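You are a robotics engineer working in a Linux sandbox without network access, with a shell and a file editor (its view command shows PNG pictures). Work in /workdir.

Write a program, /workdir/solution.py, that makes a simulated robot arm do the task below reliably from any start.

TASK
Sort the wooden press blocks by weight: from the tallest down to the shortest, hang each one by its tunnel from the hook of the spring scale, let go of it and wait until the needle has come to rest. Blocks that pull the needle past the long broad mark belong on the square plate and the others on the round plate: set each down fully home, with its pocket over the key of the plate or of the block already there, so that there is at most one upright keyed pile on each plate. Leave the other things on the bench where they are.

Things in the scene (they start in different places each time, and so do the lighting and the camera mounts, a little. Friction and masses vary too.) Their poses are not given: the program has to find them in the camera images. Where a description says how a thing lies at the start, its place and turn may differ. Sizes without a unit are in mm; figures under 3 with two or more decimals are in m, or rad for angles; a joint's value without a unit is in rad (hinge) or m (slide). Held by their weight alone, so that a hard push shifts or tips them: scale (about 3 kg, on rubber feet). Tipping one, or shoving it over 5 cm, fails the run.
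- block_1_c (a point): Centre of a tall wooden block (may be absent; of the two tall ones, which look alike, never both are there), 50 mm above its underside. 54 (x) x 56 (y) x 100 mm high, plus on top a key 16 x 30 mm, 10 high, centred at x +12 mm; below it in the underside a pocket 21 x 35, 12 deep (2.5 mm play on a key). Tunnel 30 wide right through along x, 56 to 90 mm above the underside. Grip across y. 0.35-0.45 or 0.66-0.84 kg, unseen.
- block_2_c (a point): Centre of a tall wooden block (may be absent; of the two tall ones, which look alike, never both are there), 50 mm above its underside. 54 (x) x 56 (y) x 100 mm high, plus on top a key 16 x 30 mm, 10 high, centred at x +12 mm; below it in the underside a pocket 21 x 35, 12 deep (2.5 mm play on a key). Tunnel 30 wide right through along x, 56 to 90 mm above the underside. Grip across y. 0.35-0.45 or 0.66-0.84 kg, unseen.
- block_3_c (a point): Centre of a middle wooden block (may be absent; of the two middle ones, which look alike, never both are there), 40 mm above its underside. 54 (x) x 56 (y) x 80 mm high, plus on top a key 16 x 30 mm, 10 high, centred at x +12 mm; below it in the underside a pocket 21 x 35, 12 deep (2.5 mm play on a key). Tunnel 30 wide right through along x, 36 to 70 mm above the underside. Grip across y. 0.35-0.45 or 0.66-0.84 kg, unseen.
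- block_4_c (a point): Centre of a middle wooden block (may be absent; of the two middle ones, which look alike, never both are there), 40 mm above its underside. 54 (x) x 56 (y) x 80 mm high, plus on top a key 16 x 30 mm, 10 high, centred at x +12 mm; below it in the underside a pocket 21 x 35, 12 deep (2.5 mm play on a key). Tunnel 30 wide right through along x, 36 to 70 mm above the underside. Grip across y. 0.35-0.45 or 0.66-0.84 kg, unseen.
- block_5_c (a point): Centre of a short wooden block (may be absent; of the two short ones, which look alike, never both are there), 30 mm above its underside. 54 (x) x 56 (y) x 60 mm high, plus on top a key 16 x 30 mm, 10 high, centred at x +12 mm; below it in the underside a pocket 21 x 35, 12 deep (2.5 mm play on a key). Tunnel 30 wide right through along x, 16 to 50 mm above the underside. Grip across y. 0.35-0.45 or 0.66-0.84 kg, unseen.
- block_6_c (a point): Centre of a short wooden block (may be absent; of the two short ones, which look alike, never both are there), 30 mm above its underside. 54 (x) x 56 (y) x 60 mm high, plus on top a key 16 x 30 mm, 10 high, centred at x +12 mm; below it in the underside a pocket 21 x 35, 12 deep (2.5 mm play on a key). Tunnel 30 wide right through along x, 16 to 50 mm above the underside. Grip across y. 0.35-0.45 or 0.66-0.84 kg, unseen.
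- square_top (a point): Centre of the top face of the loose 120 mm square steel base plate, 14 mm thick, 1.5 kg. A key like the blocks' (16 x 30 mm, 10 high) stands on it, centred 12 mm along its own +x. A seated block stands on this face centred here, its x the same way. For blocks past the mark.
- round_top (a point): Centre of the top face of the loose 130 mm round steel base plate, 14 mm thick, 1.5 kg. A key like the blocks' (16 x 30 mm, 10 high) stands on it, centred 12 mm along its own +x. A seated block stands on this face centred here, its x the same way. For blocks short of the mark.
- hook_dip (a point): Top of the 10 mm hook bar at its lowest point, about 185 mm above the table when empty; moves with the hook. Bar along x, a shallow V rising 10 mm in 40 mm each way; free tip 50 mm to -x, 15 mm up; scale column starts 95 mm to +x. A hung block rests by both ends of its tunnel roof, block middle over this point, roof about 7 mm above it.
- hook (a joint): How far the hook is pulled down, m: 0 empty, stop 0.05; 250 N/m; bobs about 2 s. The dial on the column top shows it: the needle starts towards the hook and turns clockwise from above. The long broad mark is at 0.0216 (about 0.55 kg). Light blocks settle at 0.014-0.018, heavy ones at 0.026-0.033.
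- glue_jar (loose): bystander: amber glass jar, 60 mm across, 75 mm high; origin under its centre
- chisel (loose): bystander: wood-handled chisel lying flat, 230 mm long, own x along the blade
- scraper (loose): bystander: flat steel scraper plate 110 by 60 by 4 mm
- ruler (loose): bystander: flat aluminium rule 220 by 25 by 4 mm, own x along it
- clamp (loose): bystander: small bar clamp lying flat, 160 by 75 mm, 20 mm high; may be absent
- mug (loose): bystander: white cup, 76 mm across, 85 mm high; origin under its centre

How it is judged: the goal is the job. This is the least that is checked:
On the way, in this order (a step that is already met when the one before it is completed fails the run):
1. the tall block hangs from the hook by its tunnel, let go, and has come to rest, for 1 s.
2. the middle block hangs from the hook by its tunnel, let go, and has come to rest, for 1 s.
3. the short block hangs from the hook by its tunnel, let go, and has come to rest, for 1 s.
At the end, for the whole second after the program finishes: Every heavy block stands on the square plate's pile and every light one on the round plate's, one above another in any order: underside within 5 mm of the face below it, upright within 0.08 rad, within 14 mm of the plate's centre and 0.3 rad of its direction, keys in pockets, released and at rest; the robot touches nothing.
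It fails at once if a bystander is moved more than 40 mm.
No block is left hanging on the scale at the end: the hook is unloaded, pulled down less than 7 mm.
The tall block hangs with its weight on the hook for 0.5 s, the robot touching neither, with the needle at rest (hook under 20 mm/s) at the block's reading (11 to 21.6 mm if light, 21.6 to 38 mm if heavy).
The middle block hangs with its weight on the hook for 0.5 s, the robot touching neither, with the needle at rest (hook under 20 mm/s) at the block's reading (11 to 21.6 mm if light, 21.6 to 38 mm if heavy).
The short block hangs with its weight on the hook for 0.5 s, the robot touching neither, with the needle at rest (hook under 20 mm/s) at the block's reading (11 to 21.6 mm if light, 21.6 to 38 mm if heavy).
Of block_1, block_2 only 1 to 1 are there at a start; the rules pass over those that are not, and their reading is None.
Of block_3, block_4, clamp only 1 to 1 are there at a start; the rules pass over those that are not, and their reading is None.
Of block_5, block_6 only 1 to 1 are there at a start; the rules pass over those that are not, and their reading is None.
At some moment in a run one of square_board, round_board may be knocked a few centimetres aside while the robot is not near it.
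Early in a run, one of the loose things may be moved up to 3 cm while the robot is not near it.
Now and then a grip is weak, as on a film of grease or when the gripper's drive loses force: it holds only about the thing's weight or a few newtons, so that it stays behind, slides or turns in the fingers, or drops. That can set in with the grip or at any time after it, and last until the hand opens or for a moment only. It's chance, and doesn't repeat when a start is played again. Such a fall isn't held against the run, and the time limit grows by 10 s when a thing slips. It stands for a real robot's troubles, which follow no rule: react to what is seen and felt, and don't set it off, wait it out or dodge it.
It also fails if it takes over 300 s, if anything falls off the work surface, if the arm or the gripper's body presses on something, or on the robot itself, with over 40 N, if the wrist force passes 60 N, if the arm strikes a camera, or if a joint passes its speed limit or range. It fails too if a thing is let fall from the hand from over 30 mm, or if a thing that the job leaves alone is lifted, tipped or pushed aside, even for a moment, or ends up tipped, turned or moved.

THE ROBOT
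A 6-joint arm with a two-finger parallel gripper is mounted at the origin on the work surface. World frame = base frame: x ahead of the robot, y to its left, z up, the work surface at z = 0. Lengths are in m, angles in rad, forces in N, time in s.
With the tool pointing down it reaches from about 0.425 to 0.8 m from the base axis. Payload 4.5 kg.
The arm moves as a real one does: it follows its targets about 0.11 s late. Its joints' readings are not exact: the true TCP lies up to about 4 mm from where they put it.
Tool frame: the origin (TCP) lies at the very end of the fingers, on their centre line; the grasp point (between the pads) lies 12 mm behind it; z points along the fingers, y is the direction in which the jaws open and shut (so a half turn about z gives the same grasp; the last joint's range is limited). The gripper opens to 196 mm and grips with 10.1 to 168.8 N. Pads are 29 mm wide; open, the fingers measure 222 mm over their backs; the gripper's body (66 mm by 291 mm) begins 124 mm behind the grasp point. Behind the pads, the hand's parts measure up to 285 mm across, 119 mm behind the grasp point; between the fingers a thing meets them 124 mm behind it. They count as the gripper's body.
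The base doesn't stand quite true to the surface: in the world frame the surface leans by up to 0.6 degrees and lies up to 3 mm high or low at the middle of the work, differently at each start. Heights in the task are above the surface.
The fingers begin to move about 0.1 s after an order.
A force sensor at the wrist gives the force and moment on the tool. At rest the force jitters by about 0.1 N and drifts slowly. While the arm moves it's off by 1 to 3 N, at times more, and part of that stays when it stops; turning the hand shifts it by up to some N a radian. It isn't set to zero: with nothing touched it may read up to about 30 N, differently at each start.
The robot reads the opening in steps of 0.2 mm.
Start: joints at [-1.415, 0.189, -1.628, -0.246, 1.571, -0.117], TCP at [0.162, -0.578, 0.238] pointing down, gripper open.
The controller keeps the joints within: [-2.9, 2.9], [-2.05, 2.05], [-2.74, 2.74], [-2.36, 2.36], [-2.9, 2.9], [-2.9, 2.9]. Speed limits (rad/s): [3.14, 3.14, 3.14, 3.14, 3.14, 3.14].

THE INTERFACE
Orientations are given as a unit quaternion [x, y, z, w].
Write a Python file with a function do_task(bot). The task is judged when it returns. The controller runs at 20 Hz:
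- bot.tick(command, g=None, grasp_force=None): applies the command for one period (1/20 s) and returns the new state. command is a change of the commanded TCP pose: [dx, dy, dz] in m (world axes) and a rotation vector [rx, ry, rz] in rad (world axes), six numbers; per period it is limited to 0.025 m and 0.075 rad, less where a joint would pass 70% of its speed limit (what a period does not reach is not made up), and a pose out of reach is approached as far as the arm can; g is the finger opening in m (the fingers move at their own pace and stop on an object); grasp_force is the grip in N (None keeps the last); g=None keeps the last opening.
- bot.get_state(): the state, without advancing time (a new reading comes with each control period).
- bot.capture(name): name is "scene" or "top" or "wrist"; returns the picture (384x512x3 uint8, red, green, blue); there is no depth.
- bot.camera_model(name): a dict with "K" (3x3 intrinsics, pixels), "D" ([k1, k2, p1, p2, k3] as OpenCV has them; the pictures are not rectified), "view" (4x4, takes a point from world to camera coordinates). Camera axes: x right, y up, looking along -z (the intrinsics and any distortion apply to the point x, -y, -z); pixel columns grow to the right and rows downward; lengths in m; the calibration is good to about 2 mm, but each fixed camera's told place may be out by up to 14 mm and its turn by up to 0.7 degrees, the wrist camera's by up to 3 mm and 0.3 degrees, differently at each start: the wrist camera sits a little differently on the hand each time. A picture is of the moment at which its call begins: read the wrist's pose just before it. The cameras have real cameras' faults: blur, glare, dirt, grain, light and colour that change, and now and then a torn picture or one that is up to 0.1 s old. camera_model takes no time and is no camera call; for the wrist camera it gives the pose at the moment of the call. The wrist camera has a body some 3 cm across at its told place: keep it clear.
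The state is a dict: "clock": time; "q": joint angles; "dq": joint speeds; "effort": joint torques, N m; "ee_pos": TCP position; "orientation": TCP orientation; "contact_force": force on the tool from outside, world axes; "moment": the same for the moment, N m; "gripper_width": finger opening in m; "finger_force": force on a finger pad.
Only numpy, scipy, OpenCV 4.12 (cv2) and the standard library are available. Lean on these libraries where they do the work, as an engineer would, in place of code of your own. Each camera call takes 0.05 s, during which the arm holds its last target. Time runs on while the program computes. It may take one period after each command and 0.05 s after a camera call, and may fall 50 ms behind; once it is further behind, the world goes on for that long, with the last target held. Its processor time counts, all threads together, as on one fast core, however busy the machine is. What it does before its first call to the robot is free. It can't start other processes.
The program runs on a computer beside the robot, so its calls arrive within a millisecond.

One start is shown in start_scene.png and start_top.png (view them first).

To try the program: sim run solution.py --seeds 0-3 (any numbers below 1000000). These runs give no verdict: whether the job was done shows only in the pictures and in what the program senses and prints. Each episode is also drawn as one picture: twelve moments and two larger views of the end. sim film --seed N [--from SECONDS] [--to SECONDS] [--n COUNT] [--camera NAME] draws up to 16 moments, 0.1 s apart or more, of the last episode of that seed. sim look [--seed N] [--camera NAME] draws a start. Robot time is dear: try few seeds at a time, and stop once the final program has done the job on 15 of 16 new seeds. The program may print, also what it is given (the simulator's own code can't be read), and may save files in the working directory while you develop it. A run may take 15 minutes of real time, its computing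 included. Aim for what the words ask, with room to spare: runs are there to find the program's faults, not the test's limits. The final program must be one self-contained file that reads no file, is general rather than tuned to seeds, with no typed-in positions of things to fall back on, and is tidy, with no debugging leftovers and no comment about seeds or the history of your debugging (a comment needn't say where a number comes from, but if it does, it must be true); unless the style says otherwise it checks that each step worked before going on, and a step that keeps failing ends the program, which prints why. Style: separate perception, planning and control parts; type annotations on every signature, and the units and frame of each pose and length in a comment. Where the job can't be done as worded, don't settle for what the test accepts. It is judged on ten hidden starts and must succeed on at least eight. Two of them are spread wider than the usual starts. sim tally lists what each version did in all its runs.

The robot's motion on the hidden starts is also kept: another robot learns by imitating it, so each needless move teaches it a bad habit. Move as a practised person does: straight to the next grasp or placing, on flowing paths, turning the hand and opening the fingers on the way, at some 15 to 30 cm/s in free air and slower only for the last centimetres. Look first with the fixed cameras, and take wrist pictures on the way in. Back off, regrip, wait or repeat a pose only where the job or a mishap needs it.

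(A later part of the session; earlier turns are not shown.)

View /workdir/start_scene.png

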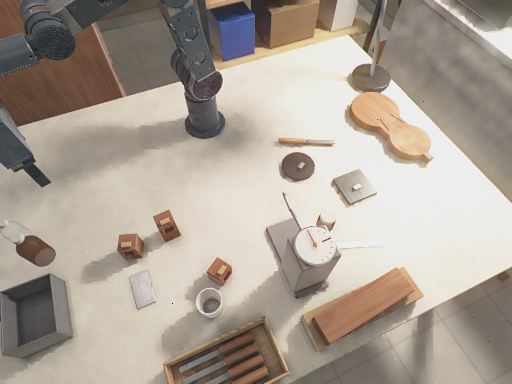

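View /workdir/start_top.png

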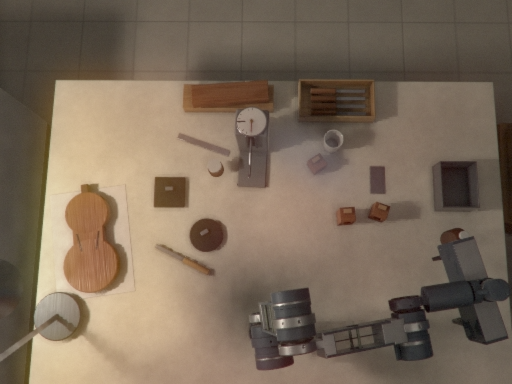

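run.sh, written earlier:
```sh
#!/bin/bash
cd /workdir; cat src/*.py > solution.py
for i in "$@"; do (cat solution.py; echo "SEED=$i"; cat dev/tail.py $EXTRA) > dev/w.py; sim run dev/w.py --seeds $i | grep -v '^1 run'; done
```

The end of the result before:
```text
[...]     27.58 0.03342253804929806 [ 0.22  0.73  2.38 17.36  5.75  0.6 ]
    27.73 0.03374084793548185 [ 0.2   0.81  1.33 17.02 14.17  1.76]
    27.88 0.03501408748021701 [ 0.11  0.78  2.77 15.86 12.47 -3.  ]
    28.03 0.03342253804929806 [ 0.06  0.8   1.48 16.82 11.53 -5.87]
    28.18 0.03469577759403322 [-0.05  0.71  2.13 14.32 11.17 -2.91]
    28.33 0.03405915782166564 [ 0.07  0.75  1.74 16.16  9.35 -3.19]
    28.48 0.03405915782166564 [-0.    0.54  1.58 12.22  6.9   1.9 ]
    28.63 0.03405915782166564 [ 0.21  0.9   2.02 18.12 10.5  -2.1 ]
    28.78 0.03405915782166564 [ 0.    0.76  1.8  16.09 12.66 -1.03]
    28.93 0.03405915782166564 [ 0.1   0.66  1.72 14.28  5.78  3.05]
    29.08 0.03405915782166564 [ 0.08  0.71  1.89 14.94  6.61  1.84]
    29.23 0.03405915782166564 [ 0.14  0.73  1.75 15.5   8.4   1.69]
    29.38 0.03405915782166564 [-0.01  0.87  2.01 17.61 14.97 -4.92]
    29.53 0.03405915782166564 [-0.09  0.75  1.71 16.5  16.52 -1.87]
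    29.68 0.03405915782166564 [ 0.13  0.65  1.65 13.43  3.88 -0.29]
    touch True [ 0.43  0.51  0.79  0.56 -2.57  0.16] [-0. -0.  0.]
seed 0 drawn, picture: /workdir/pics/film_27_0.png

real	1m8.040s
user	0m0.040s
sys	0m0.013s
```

View /workdir/pics/film_27_0.png

```bash
cd /workdir; ls -la data/r_0.pkl; df -h . | tail -1; python3 - <<'E'
p='dev/tail.py';s=open(p).read()
s=s[:s.index("    finally:")]+'''    finally:
        ims=[x[3] for x in r.shots]
        for k in range(0,len(ims),20): np.save('/workdir/data/r_%s_%d.npy'%(SEED,k//20),np.array(ims[k:k+20]))
        pickle.dump((r.ticks,[x[:3] for x in r.shots],r.ev),open('/workdir/data/r_%s.pkl'%SEED,'wb'))
'''
open(p,'w').write(s)
open('dev/common.py','a').write('''
def load(seed): return pickle.load(open(f'/workdir/data/r_{seed}.pkl','rb'))
def img(seed,k): return np.array(np.load(f'/workdir/data/r_{seed}_{k//20}.npy',mmap_mode='r')[k%20])
SH={**BLOCKS,**PLATES,'scale':SCALE,'mug':MUG}
def evview(seed,shots,e): return mkview(shots[e['shot']][2],img(seed,e['shot']))._replace(camera=e['cam'])
''')
p='src/g_task.py';s=open(p).read()
s=s.replace("""        self.arm.grip(self.grip.width)
        self.empty_force = self.arm.force(2)
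""","""        self.empty_force = self.arm.force(12)
        self.arm.grip(self.grip.width)
""").replace("            print(round","            if i%5==0: print(round")
open(p,'w').write(s)
E
sed -i 's|^NEEDLE_RATE = np.pi / 0.05|NEEDLE_RATE = 69.0|' src/a_geometry.py
cat > dev/ev.py <<'E'
exec(open('/workdir/dev/common.py').read())
seed=sys.argv[1];ticks,shots,ev=load(seed)
t0,t1=(float(sys.argv[2]),float(sys.argv[3])) if len(sys.argv)>2 else (0,999)
ims={}
for e in ev:
    t=shots[e['shot']][1]['clock']
    if not t0<=t<=t1: continue
    m=e['m'];f=lambda p:'%7.1f %7.1f %6.1f y%6.3f'%(*p[:3,3]*1e3,yaw(p))
    print('%5.2f %-6s %s v%3.0f'%(t,e['name'],'H' if e['held'] else ' ',np.linalg.norm(e['vel'])*1e3),(f(m[0])+' t%5.0f%5.0f s%.2f'%(*m[0][:2,2]*1e3,m[2])+' sd %.1f %.1f %.1f'%tuple(np.sqrt(np.diag(m[1])[:3])*1e3)) if m else 'MISS','=>',f(e['pose']),int(e['ok']),'%.0fms'%(e['dt']*1e3))
    v=evview(seed,shots,e)
    im=ims.setdefault(e['shot'],cv2.putText(draw(v,[],1.25),'%.2f'%t,(5,20),0,.6,(255,0,0),2))
    for u in outline(v,SH[e['name']],m[0] if m else e['pose'],Boxes(*e['screens'])).pixels: cv2.circle(im,tuple(((u+.5)*1.25-.5).round().astype(int)),0,(0,200,0) if m else (0,0,255),-1)
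L=[i[:340] for i in ims.values()];L=[L[int(k)] for k in np.linspace(0,len(L)-1,min(12,len(L)))];L+=[L[0]*0]*(-len(L)%3)
cv2.imwrite('pics/a.png',np.vstack([np.hstack(L[k:k+3]) for k in range(0,len(L),3)]))
E
dev/run.sh 3 4; python3 dev/ev.py 3 0 37
```

View /workdir/pics/a.png

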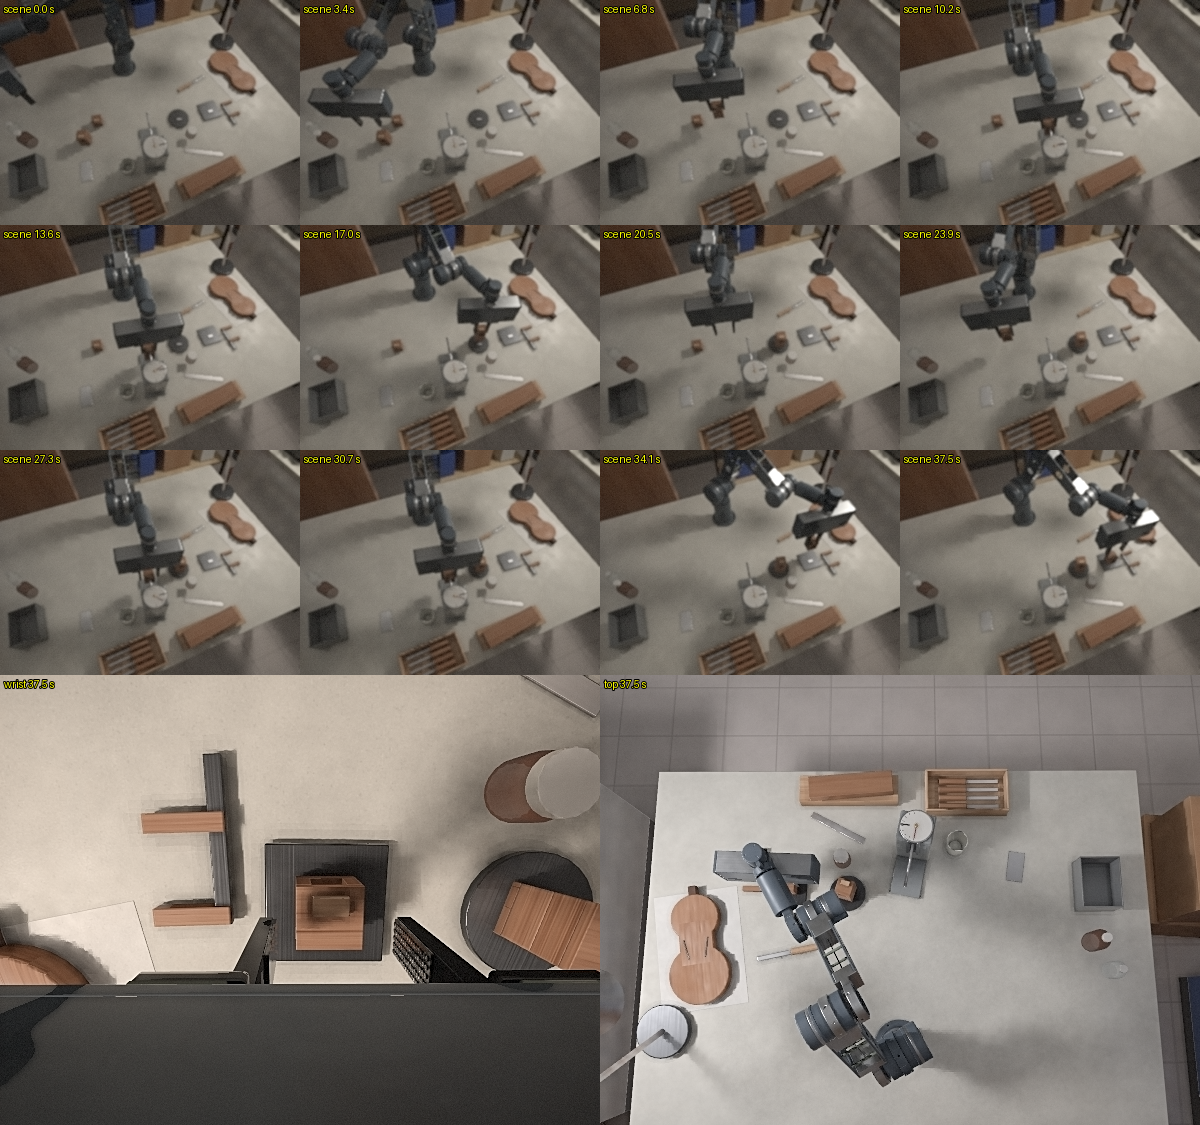

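```text
-rw-r--r-- 1 agent agent 67108864 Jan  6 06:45 data/r_0.pkl
/dev/vda        252G  2.3G   79G   3% /
seed 3: ran (54.29 s, 1.59 s of it while the program computed)
  peaks (forces smoothed over 0.04 s; joint_speed as a share of its limit): {'wrist_N': 16.78, 'joint_speed': 0.36}
  printed:
    weight 7.951758427259402
    10.0 0.03739130434782613 [ 3.98  4.71 11.98  1.33 -1.66 -8.34]
    10.75 0.03333333333333337 [  1.63   2.71  -5.44  28.73 -20.79  -8.06]
    11.5 0.032463768115942065 [  1.62   3.79  -5.59  41.16 -21.19  -4.82]
    12.25 0.032463768115942065 [  1.62   3.77  -5.63  41.19 -21.26  -2.83]
    touch True [ 0.23  0.36  3.54  0.07 -2.38  0.09] [ 0. -0.  0.]
    weight 5.21203909016876
    28.8 0.018260869565217414 [  0.37   7.64  -4.8  111.55  -8.85   1.24]
    29.55 0.017101449275362342 [  0.23   1.91  -5.2   28.84  -7.48 -10.93]
    30.3 0.017101449275362342 [ 0.41  5.24 -4.86 75.61 -7.68 -3.11]
    31.05 0.017101449275362342 [ 0.49  4.3  -3.83 58.2  -6.24 -9.64]
    touch True [ 1.07  0.22  3.67 -0.14 -3.81  0.07] [-0. -0.  0.]
    weight 4.570121978015274
    44.55 0.018550724637681183 [ 0.28 -0.01  0.75 -0.22 -2.64 -0.08]
    45.3 0.017101449275362342 [-0.51  3.84 -5.09 81.76  5.06  4.64]
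    46.05 0.017101449275362342 [ -0.3    5.19  -4.82 105.61   3.31  -1.79]
    46.8 0.017101449275362342 [ -0.32   5.18  -4.7  106.44   4.75   3.03]
    touch True [ 0.57  0.32 10.51 -0.34 -2.83  0.05] [-0. -0.  0.]
seed 3 drawn, picture: /workdir/pics/film_28_3.png
seed 4: ran (55.78 s, 1.27 s of it while the program computed)
  peaks (forces smoothed over 0.04 s; joint_speed as a share of its limit): {'wrist_N': 16.85, 'joint_speed': 0.33}
  printed:
    weight 5.884969403720819
    10.48 0.032173913043478296 [ 3.26  5.53 11.75 29.14 11.2   0.53]
    11.23 0.028115942028985538 [-0.1   2.97 -5.08 36.54  6.07  1.52]
    11.98 0.027246376811594232 [-0.2   3.27 -5.71 40.67  5.64  6.56]
    12.73 0.027246376811594232 [ 0.04  3.71 -5.76 45.09  4.06  4.89]
    touch True [ 0.27  0.33  2.33 -0.64 -1.59  0.14] [ 0. -0.  0.]
    weight 4.460215314914444
    29.28 0.02057971014492756 [ -0.1    5.44  -1.42  62.99  23.52 -19.78]
    30.03 0.016521739130434802 [-1.46  2.06 -9.65 30.84 16.94 -2.3 ]
    30.78 0.016811594202898572 [-1.38  2.9  -9.94 45.11 14.54  5.16]
    31.53 0.016811594202898572 [-1.26  2.88 -9.9  44.81 13.14  5.84]
    touch True [ 1.    0.03  1.41  0.1  -2.86  0.07] [-0. -0.  0.]
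    weight 3.799209916735148
    45.73 0.016811594202898572 [  0.69   3.27   3.86  33.31  41.54 -11.51]
    46.48 0.01391304347826089 [-0.58  1.89 -6.74 41.18 23.73  2.37]
    47.23 0.01391304347826089 [-0.5   1.92 -6.31 39.59 22.35 -0.27]
    47.98 0.01391304347826089 [-0.56  1.83 -6.37 38.69 22.93  2.42]
    touch True [ 0.38  0.17 -1.72 -0.04 -1.96 -0.02] [-0. -0.  0.]
seed 4 drawn, picture: /workdir/pics/film_29_4.png
 2.50 tall     v258   402.6  -369.6   -5.4 y-0.379 t   -6    2 s0.89 sd 1.9 1.9 2.5 =>   402.6  -369.6   -5.4 y-0.379 0 24ms
 2.50 scale    v258 MISS =>   541.7    13.6    0.1 y 0.040 0 8ms
 2.85 tall     v254   402.6  -368.9   -5.8 y-0.379 t  -11   -7 s0.77 sd 1.6 1.7 2.4 =>   402.6  -369.3   -5.5 y-0.379 1 4ms
 2.85 scale    v254 MISS =>   541.7    13.6    0.1 y 0.040 0 8ms
 3.20 tall     v252   401.9  -372.0   -0.4 y-0.376 t   -4    0 s0.73 sd 1.6 1.6 2.5 =>   402.3  -370.6   -3.6 y-0.379 1 40ms
 3.20 scale    v252 MISS =>   541.7    13.6    0.1 y 0.040 0 8ms
 3.35 tall     v179   401.4  -371.5   -3.4 y-0.380 t   -4   -0 s0.78 sd 1.2 1.1 2.1 =>   401.9  -371.1   -3.4 y-0.379 1 8ms
 3.55 tall     v130   401.1  -371.7   -2.7 y-0.381 t   -2   -0 s0.81 sd 0.9 0.7 2.2 =>   401.5  -371.5   -3.2 y-0.379 1 8ms
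 4.85 tall   H v  0    -1.2     0.1   66.7 y 0.001 t    8   -1 s0.73 sd 0.6 0.6 1.3 =>    -1.2     0.1   66.7 y 0.001 0 8ms
 4.85 scale    v  0 MISS =>   541.7    13.6    0.1 y 0.040 0 8ms
 5.05 tall   H v  0    -1.2     0.1   66.7 y 0.002 t    7   -1 s0.73 sd 0.6 0.6 1.3 =>    -1.2     0.1   66.7 y 0.002 1 8ms
 5.45 tall   H v  0    -0.4    -0.1   68.0 y 0.001 t   -5    1 s0.79 sd 0.6 0.6 1.2 =>    -0.9     0.0   67.2 y 0.002 1 11ms
 6.15 tall   H v  0    -0.5    -0.2   68.3 y 0.003 t   -5    4 s0.86 sd 0.6 0.6 1.2 =>    -0.8    -0.0   67.5 y 0.002 1 8ms
 6.15 scale    v256   541.1    22.5    4.3 y 0.023 t    1    3 s0.47 sd 0.7 2.6 2.6 =>   541.1    22.5    4.3 y 0.023 0 19ms
 6.50 tall   H v  0    -0.5    -0.5   68.6 y 0.001 t   -6    8 s0.72 sd 0.6 0.6 1.2 =>    -0.7    -0.1   67.7 y 0.002 1 12ms
 6.50 scale    v256   540.9    15.1    6.4 y 0.042 t   -3   -1 s0.45 sd 0.7 2.3 2.0 =>   541.1    18.3    5.8 y 0.032 1 8ms
 6.85 tall   H v  0    -0.3    -0.0   67.8 y-0.002 t   -7    2 s0.78 sd 0.6 0.6 1.2 =>    -0.7    -0.1   67.7 y 0.001 1 8ms
 6.85 scale    v257   541.8    17.4    4.7 y 0.044 t    2   -2 s0.53 sd 0.7 2.2 1.7 =>   541.6    17.9    5.1 y 0.037 1 12ms
 7.20 tall   H v  0    -0.5    -0.2   67.8 y-0.001 t   -5    4 s0.85 sd 0.6 0.6 1.2 =>    -0.6    -0.1   67.7 y 0.001 1 8ms
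 7.20 scale    v251   542.6    18.4    1.9 y 0.041 t    1   -3 s0.58 sd 0.7 2.1 2.3 =>   542.0    18.1    4.3 y 0.038 1 12ms
 7.35 tall   H v  0    -0.5    -0.2   67.8 y-0.001 t   -5    4 s0.86 sd 0.6 0.6 1.2 =>    -0.6    -0.1   67.7 y 0.001 1 8ms
 7.35 scale    v138   543.2    18.1    3.9 y 0.037 t   -0   -4 s0.63 sd 0.8 1.2 2.1 =>   542.5    17.9    4.3 y 0.038 1 8ms
 9.90 tall     v  1   546.6    22.1   80.9 y 0.029 t   -2   -1 s0.44 sd 0.8 0.8 2.0 =>   546.6    22.1   80.9 y 0.029 0 24ms
10.05 tall     v  0 MISS =>   546.6    22.1   80.9 y 0.029 0 62ms
10.20 tall     v  2   544.4    19.0   68.1 y 0.022 t  -21  -14 s0.76 sd 0.7 0.7 1.5 =>   544.4    19.0   68.1 y 0.022 0 36ms
10.35 tall     v  0   544.4    21.5   67.6 y 0.031 t  -23  -45 s0.79 sd 0.8 0.7 1.5 =>   544.4    21.5   67.6 y 0.031 0 43ms
10.50 tall     v  1   544.0    23.3   69.9 y 0.033 t  -18  -65 s0.81 sd 0.7 0.7 1.5 =>   544.0    23.3   69.9 y 0.033 0 36ms
10.65 tall     v  0   544.3    20.1   67.5 y 0.029 t  -21  -29 s0.81 sd 0.7 0.7 1.5 =>   544.3    20.1   67.5 y 0.029 0 62ms
10.80 tall     v  1   544.4    20.2   69.3 y 0.030 t  -23  -30 s0.80 sd 0.7 0.7 1.5 =>   544.4    20.2   69.3 y 0.030 0 39ms
10.95 tall     v  0   544.3    22.2   68.4 y 0.034 t  -21  -52 s0.77 sd 0.7 0.7 1.6 =>   544.3    22.2   68.4 y 0.034 0 44ms
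11.10 tall     v  0   544.3    21.2   68.1 y 0.034 t  -22  -41 s0.80 sd 0.7 0.7 1.5 =>   544.3    21.2   68.1 y 0.034 0 40ms
11.25 tall     v  0   544.3    20.8   68.2 y 0.034 t  -22  -37 s0.79 sd 0.7 0.7 1.5 =>   544.3    20.8   68.2 y 0.034 0 40ms
11.40 tall     v  0   544.3    21.2   68.2 y 0.033 t  -21  -41 s0.79 sd 0.7 0.7 1.5 =>   544.3    21.2   68.2 y 0.033 0 36ms
11.55 tall     v  0   544.3    21.1   68.4 y 0.035 t  -22  -41 s0.80 sd 0.7 0.7 1.6 =>   544.3    21.1   68.4 y 0.035 0 31ms
11.70 tall     v  0   544.3    21.2   68.2 y 0.034 t  -21  -41 s0.79 sd 0.8 0.7 1.6 =>   544.3    21.2   68.2 y 0.034 0 40ms
11.85 tall     v  0   544.3    21.1   68.0 y 0.035 t  -21  -41 s0.79 sd 0.7 0.7 1.6 =>   544.3    21.1   68.0 y 0.035 0 39ms
12.00 tall     v  0   544.3    21.2   68.2 y 0.035 t  -22  -41 s0.80 sd 0.7 0.7 1.6 =>   544.3    21.2   68.2 y 0.035 0 59ms
12.15 tall     v  0   544.3    21.2   68.2 y 0.034 t  -21  -41 s0.79 sd 0.8 0.7 1.6 =>   544.3    21.2   68.2 y 0.034 0 40ms
13.00 tall   H v  0     0.7    -1.9   70.9 y-0.003 t   -7   22 s0.63 sd 0.7 0.6 1.4 =>     0.7    -1.9   70.9 y-0.003 0 8ms
13.20 tall   H v  0     1.0    -2.7   72.1 y-0.003 t  -13   34 s0.68 sd 0.7 0.6 1.4 =>     0.8    -2.3   71.5 y-0.003 1 6ms
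13.60 tall   H v  0     1.5    -3.2   71.8 y-0.003 t  -18   39 s0.71 sd 0.7 0.6 1.3 =>     1.1    -2.6   71.6 y-0.003 1 8ms
14.00 tall   H v  0     1.8    -3.6   71.6 y-0.005 t  -22   42 s0.76 sd 0.6 0.6 1.3 =>     1.3    -2.9   71.6 y-0.004 1 4ms
14.40 tall   H v  0     1.8    -4.0   71.2 y-0.004 t  -21   46 s0.79 sd 0.7 0.6 1.3 =>     1.4    -3.1   71.6 y-0.004 1 12ms
14.80 tall   H v  0     1.8    -4.0   71.1 y-0.005 t  -20   47 s0.82 sd 0.6 0.6 1.3 =>     1.5    -3.3   71.5 y-0.004 1 8ms
15.35 tall   H v  0     1.9    -4.1   70.9 y-0.004 t  -21   47 s0.81 sd 0.6 0.6 1.3 =>     1.6    -3.4   71.4 y-0.004 1 8ms
15.35 square   v252   409.2   383.0   -6.1 y-0.049 t   -3    3 s0.72 sd 0.8 2.3 2.0 =>   409.2   383.0   -6.1 y-0.049 0 20ms
15.70 tall   H v  0     1.9    -3.5   71.5 y-0.003 t  -22   41 s0.79 sd 0.7 0.6 1.3 =>     1.6    -3.4   71.4 y-0.004 1 6ms
15.70 square   v256   409.8   383.1   -6.6 y-0.054 t   -5    5 s0.72 sd 0.7 2.2 2.0 =>   409.6   383.1   -6.4 y-0.052 1 4ms
16.05 tall   H v  0     2.0    -4.0   70.3 y-0.004 t  -19   45 s0.75 sd 0.6 0.6 1.3 =>     1.7    -3.6   71.3 y-0.004 1 7ms
16.05 square   v256   410.3   380.7   -4.6 y-0.055 t   -7    4 s0.78 sd 0.7 2.1 2.0 =>   409.9   382.1   -5.6 y-0.053 1 8ms
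16.45 tall   H v  0     1.8    -3.9   71.9 y-0.002 t  -22   47 s0.81 sd 0.6 0.6 1.2 =>     1.8    -3.8   71.3 y-0.004 1 4ms
16.45 square   v244   410.4   380.5   -6.8 y-0.055 t   -5    3 s0.85 sd 0.7 2.0 2.3 =>   410.2   381.5   -5.9 y-0.053 1 8ms
16.60 tall   H v  0     2.1    -3.7   71.2 y-0.002 t  -22   45 s0.79 sd 0.6 0.6 1.3 =>     1.9    -3.9   71.2 y-0.004 1 8ms
16.60 square   v116   410.4   378.8   -5.9 y-0.064 t   -5    6 s0.76 sd 0.6 1.0 2.4 =>   410.4   379.9   -5.7 y-0.055 1 8ms
16.75 tall   H v  0     2.1    -3.9   71.3 y-0.002 t  -22   47 s0.77 sd 0.6 0.6 1.3 =>     1.9    -3.9   71.2 y-0.003 1 8ms
16.75 square   v 86   410.5   379.2   -3.8 y-0.061 t   -6    6 s0.79 sd 0.6 0.6 2.3 =>   410.5   379.4   -5.2 y-0.056 1 8ms
16.90 tall   H v  0     2.0    -3.6   70.5 y-0.003 t  -19   44 s0.78 sd 0.6 0.6 1.3 =>     1.9    -3.8   71.1 y-0.003 1 8ms
16.90 square   v 93   410.5   379.1   -3.2 y-0.059 t   -6    7 s0.85 sd 0.6 0.6 2.1 =>   410.5   379.2   -4.8 y-0.057 1 8ms
17.05 tall   H v  0     2.1    -3.5   70.4 y-0.002 t  -19   43 s0.75 sd 0.6 0.6 1.3 =>     2.0    -3.8   71.0 y-0.003 1 7ms
17.05 square   v 90   410.5   378.9   -3.8 y-0.064 t   -6    8 s0.84 sd 0.6 0.6 2.0 =>   410.5   379.1   -4.6 y-0.058 1 8ms
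21.50 middle   v240   622.0  -274.5    1.1 y 0.232 t   -1   -5 s0.63 sd 1.1 2.2 2.2 =>   622.0  -274.5    1.1 y 0.232 0 36ms
21.50 scale    v240   542.7    15.5    4.2 y 0.026 t    0   -3 s0.62 sd 0.8 2.0 2.0 =>   542.0    17.6    4.3 y 0.036 1 8ms
21.85 middle   v258   622.2  -273.8   -1.1 y 0.224 t   -2  -12 s0.68 sd 1.7 1.7 2.0 =>   622.2  -273.8   -0.1 y 0.228 1 8ms
21.85 scale    v258   543.2    15.0    4.8 y 0.038 t   -3   -4 s0.51 sd 1.6 1.5 1.3 =>   541.8    16.9    4.4 y 0.036 1 63ms
22.20 middle   v259   621.3  -273.5   -0.9 y 0.223 t   -1   -7 s0.59 sd 1.7 1.7 2.2 =>   621.9  -273.8   -0.3 y 0.226 1 8ms
22.20 scale    v259   542.8    17.2    1.7 y 0.038 t   -4   -1 s0.48 sd 1.7 1.8 2.1 =>   542.0    17.2    3.9 y 0.036 1 44ms
22.35 middle   v188   621.0  -273.7    0.9 y 0.221 t   -0    3 s0.59 sd 1.3 1.2 2.0 =>   621.5  -273.7    0.1 y 0.224 1 8ms
22.55 middle   v137   620.7  -273.5   -1.7 y 0.226 t   -5   -1 s0.68 sd 0.9 0.9 2.3 =>   621.0  -273.4   -0.2 y 0.224 1 6ms
23.85 middle H v  0     0.5     0.4   46.0 y-0.003 t  -10   -6 s0.70 sd 0.6 0.6 1.3 =>     0.5     0.4   46.0 y-0.003 0 8ms
23.85 scale    v  1   543.2    16.2    1.9 y 0.044 t   -2   -3 s0.66 sd 2.1 7.0 10.0 =>   543.1    15.8    3.1 y 0.039 1 8ms
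24.05 middle H v  0     0.4     0.6   46.0 y-0.006 t  -10   -9 s0.70 sd 0.6 0.6 1.3 =>     0.4     0.5   46.0 y-0.004 1 4ms
24.45 middle H v  0    -0.1     0.4   47.3 y-0.006 t  -10   -6 s0.73 sd 0.6 0.6 1.2 =>     0.3     0.5   46.4 y-0.005 1 8ms
25.15 middle H v  0    -0.3     0.2   46.6 y-0.008 t   -6   -4 s0.80 sd 0.6 0.6 1.2 =>     0.1     0.4   46.5 y-0.006 1 7ms
25.15 scale    v260   542.2    19.6   -1.1 y 0.036 t   -9    1 s0.45 sd 1.5 1.8 1.6 =>   542.9    17.0    2.3 y 0.038 1 47ms
25.50 middle H v  0    -0.2     0.1   46.2 y-0.007 t   -4   -4 s0.81 sd 0.6 0.6 1.2 =>     0.0     0.3   46.4 y-0.006 1 10ms
25.50 scale    v253   542.5    16.3    4.5 y 0.045 t  -10   -3 s0.50 sd 1.4 1.7 1.3 =>   542.7    16.7    2.9 y 0.039 1 79ms
25.85 middle H v  0    -0.2     0.1   46.1 y-0.007 t   -4   -5 s0.82 sd 0.6 0.6 1.2 =>    -0.0     0.3   46.4 y-0.006 1 7ms
25.85 scale    v257   542.7     9.7   11.6 y 0.047 t   -7   -4 s0.49 sd 1.5 1.7 2.2 =>   542.7    16.6    3.2 y 0.038 0 36ms
26.10 middle H v  0    -0.3     0.2   46.7 y-0.011 t   -6   -4 s0.84 sd 0.6 0.6 1.2 =>    -0.1     0.3   46.4 y-0.007 1 11ms
26.10 scale    v233   542.7    18.1    2.6 y 0.038 t   -7   -3 s0.66 sd 0.7 1.9 2.1 =>   542.7    16.6    3.0 y 0.038 1 8ms
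26.25 middle H v  0    -0.3     0.2   46.6 y-0.011 t   -7   -4 s0.84 sd 0.6 0.6 1.2 =>    -0.1     0.3   46.4 y-0.008 1 8ms
26.25 scale    v111   543.0    17.8    2.9 y 0.034 t   -7   -3 s0.64 sd 0.7 1.0 2.2 =>   542.8    17.2    2.8 y 0.039 1 12ms
28.70 middle   v  1   541.9    24.4  101.8 y 0.039 t   -9 -111 s0.80 sd 0.7 0.7 1.4 =>   541.9    24.4  101.8 y 0.039 0 35ms
28.85 middle   v  1   541.8    22.5  102.4 y 0.037 t  -10  -85 s0.83 sd 0.7 0.7 1.4 =>   541.8    22.5  102.4 y 0.037 0 47ms
29.00 middle   v  0   541.9    17.9  102.8 y 0.033 t   -9  -17 s0.84 sd 0.7 0.7 1.4 =>   541.9    17.9  102.8 y 0.033 0 43ms
29.15 middle   v  0   541.7    22.9  102.0 y 0.039 t   -9  -92 s0.83 sd 0.7 0.7 1.3 =>   541.7    22.9  102.0 y 0.039 0 36ms
29.30 middle   v  0   541.8    22.7  102.4 y 0.036 t   -8  -87 s0.82 sd 0.7 0.7 1.4 =>   541.8    22.7  102.4 y 0.036 0 63ms
29.45 middle   v  0   541.7    18.7  102.5 y 0.028 t   -8  -29 s0.85 sd 0.7 0.7 1.4 =>   541.7    18.7  102.5 y 0.028 0 40ms
29.60 middle   v  0   542.0    21.9  103.2 y 0.036 t   -8  -73 s0.82 sd 0.7 0.7 1.5 =>   542.0    21.9  103.2 y 0.036 0 32ms
29.75 middle   v  0   541.7    22.3  102.2 y 0.035 t   -9  -82 s0.82 sd 0.7 0.7 1.4 =>   541.7    22.3  102.2 y 0.035 0 52ms
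29.90 middle   v  0   541.9    19.7  103.3 y 0.028 t   -7  -41 s0.83 sd 0.7 0.7 1.4 =>   541.9    19.7  103.3 y 0.028 0 52ms
30.05 middle   v  0   542.1    21.2  104.0 y 0.028 t   -7  -60 s0.85 sd 0.7 0.7 1.4 =>   542.1    21.2  104.0 y 0.028 0 44ms
30.20 middle   v  0   541.9    22.0  102.9 y 0.035 t   -8  -76 s0.84 sd 0.7 0.7 1.4 =>   541.9    22.0  102.9 y 0.035 0 36ms
30.35 middle   v  0   541.9    20.7  103.5 y 0.030 t   -6  -54 s0.87 sd 0.7 0.7 1.4 =>   541.9    20.7  103.5 y 0.030 0 49ms
30.50 middle   v  0   541.9    21.0  103.7 y 0.031 t   -6  -58 s0.86 sd 0.7 0.7 1.4 =>   541.9    21.0  103.7 y 0.031 0 73ms
30.65 middle   v  0   542.0    21.1  103.9 y 0.030 t   -7  -58 s0.86 sd 0.7 0.7 1.4 =>   542.0    21.1  103.9 y 0.030 0 44ms
30.80 middle   v  0   541.9    21.0  103.9 y 0.030 t   -6  -58 s0.86 sd 0.7 0.7 1.4 =>   541.9    21.0  103.9 y 0.030 0 40ms
30.95 middle   v  0   542.0    21.1  103.9 y 0.029 t   -7  -58 s0.86 sd 0.7 0.7 1.4 =>   542.0    21.1  103.9 y 0.029 0 31ms
31.75 middle H v  0     1.0    -1.7   46.6 y-0.001 t    2   21 s0.55 sd 0.7 0.6 1.4 =>     1.0    -1.7   46.6 y-0.001 0 8ms
31.95 middle H v  0     0.8    -2.5   47.4 y-0.001 t    1   37 s0.62 sd 0.7 0.6 1.4 =>     0.9    -2.2   46.9 y-0.001 1 7ms
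32.35 middle H v  0     0.9    -3.1   49.3 y-0.003 t   -7   47 s0.65 sd 0.6 0.6 1.4 =>     0.9    -2.5   47.7 y-0.001 1 8ms
32.75 middle H v  0     1.2    -3.5   49.9 y-0.002 t  -11   49 s0.69 sd 0.6 0.6 1.4 =>     1.0    -2.8   48.3 y-0.001 1 7ms
33.15 middle H v  0     1.1    -3.8   49.5 y-0.002 t   -9   54 s0.71 sd 0.6 0.6 1.3 =>     1.0    -3.0   48.6 y-0.001 1 8ms
33.50 middle H v  0     1.3    -3.9   49.0 y-0.001 t   -8   54 s0.75 sd 0.6 0.6 1.3 =>     1.0    -3.1   48.7 y-0.001 1 8ms
33.50 round    v 92   426.9   197.7   -4.4 y-0.167 t   -2    1 s0.74 sd 0.9 0.9 1.9 =>   426.9   197.7   -4.4 y-0.167 0 20ms
33.85 middle H v  0     1.4    -4.1   48.4 y 0.003 t   -6   57 s0.77 sd 0.6 0.6 1.3 =>     1.1    -3.3   48.6 y-0.001 1 10ms
33.85 round    v256   427.3   197.9   -5.6 y-0.181 t   -4    3 s0.73 sd 0.8 2.1 2.0 =>   427.2   197.8   -4.9 y-0.173 1 4ms
34.20 middle H v  0     1.2    -3.8   49.2 y 0.006 t   -7   54 s0.76 sd 0.6 0.6 1.4 =>     1.1    -3.4   48.7 y 0.000 1 8ms
34.20 round    v256   427.7   198.4   -8.3 y-0.204 t   -4    2 s0.79 sd 0.8 2.0 2.1 =>   427.6   198.1   -6.1 y-0.184 1 4ms
34.35 middle H v  0     1.1    -3.9   49.6 y 0.005 t   -9   55 s0.76 sd 0.6 0.6 1.4 =>     1.1    -3.6   49.1 y 0.001 1 8ms
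34.35 round    v145   428.0   197.0   -2.2 y-0.175 t   -3    4 s0.77 sd 0.6 1.2 2.1 =>   427.8   197.5   -5.0 y-0.183 1 8ms
34.50 middle H v  0     1.2    -4.0   49.1 y 0.007 t   -8   57 s0.75 sd 0.6 0.6 1.3 =>     1.2    -3.8   49.3 y 0.002 1 8ms
34.50 round    v 90   428.1   196.8   -2.5 y-0.173 t   -2    5 s0.76 sd 0.6 0.6 2.1 =>   428.0   197.0   -4.4 y-0.181 1 4ms
34.65 middle H v  0     1.3    -4.0   49.3 y 0.007 t  -10   58 s0.75 sd 0.6 0.6 1.3 =>     1.2    -3.9   49.2 y 0.003 1 12ms
34.65 round    v 91   428.2   196.5   -3.5 y-0.179 t   -3    5 s0.78 sd 0.6 0.6 1.9 =>   428.0   196.8   -4.1 y-0.181 1 8ms
```

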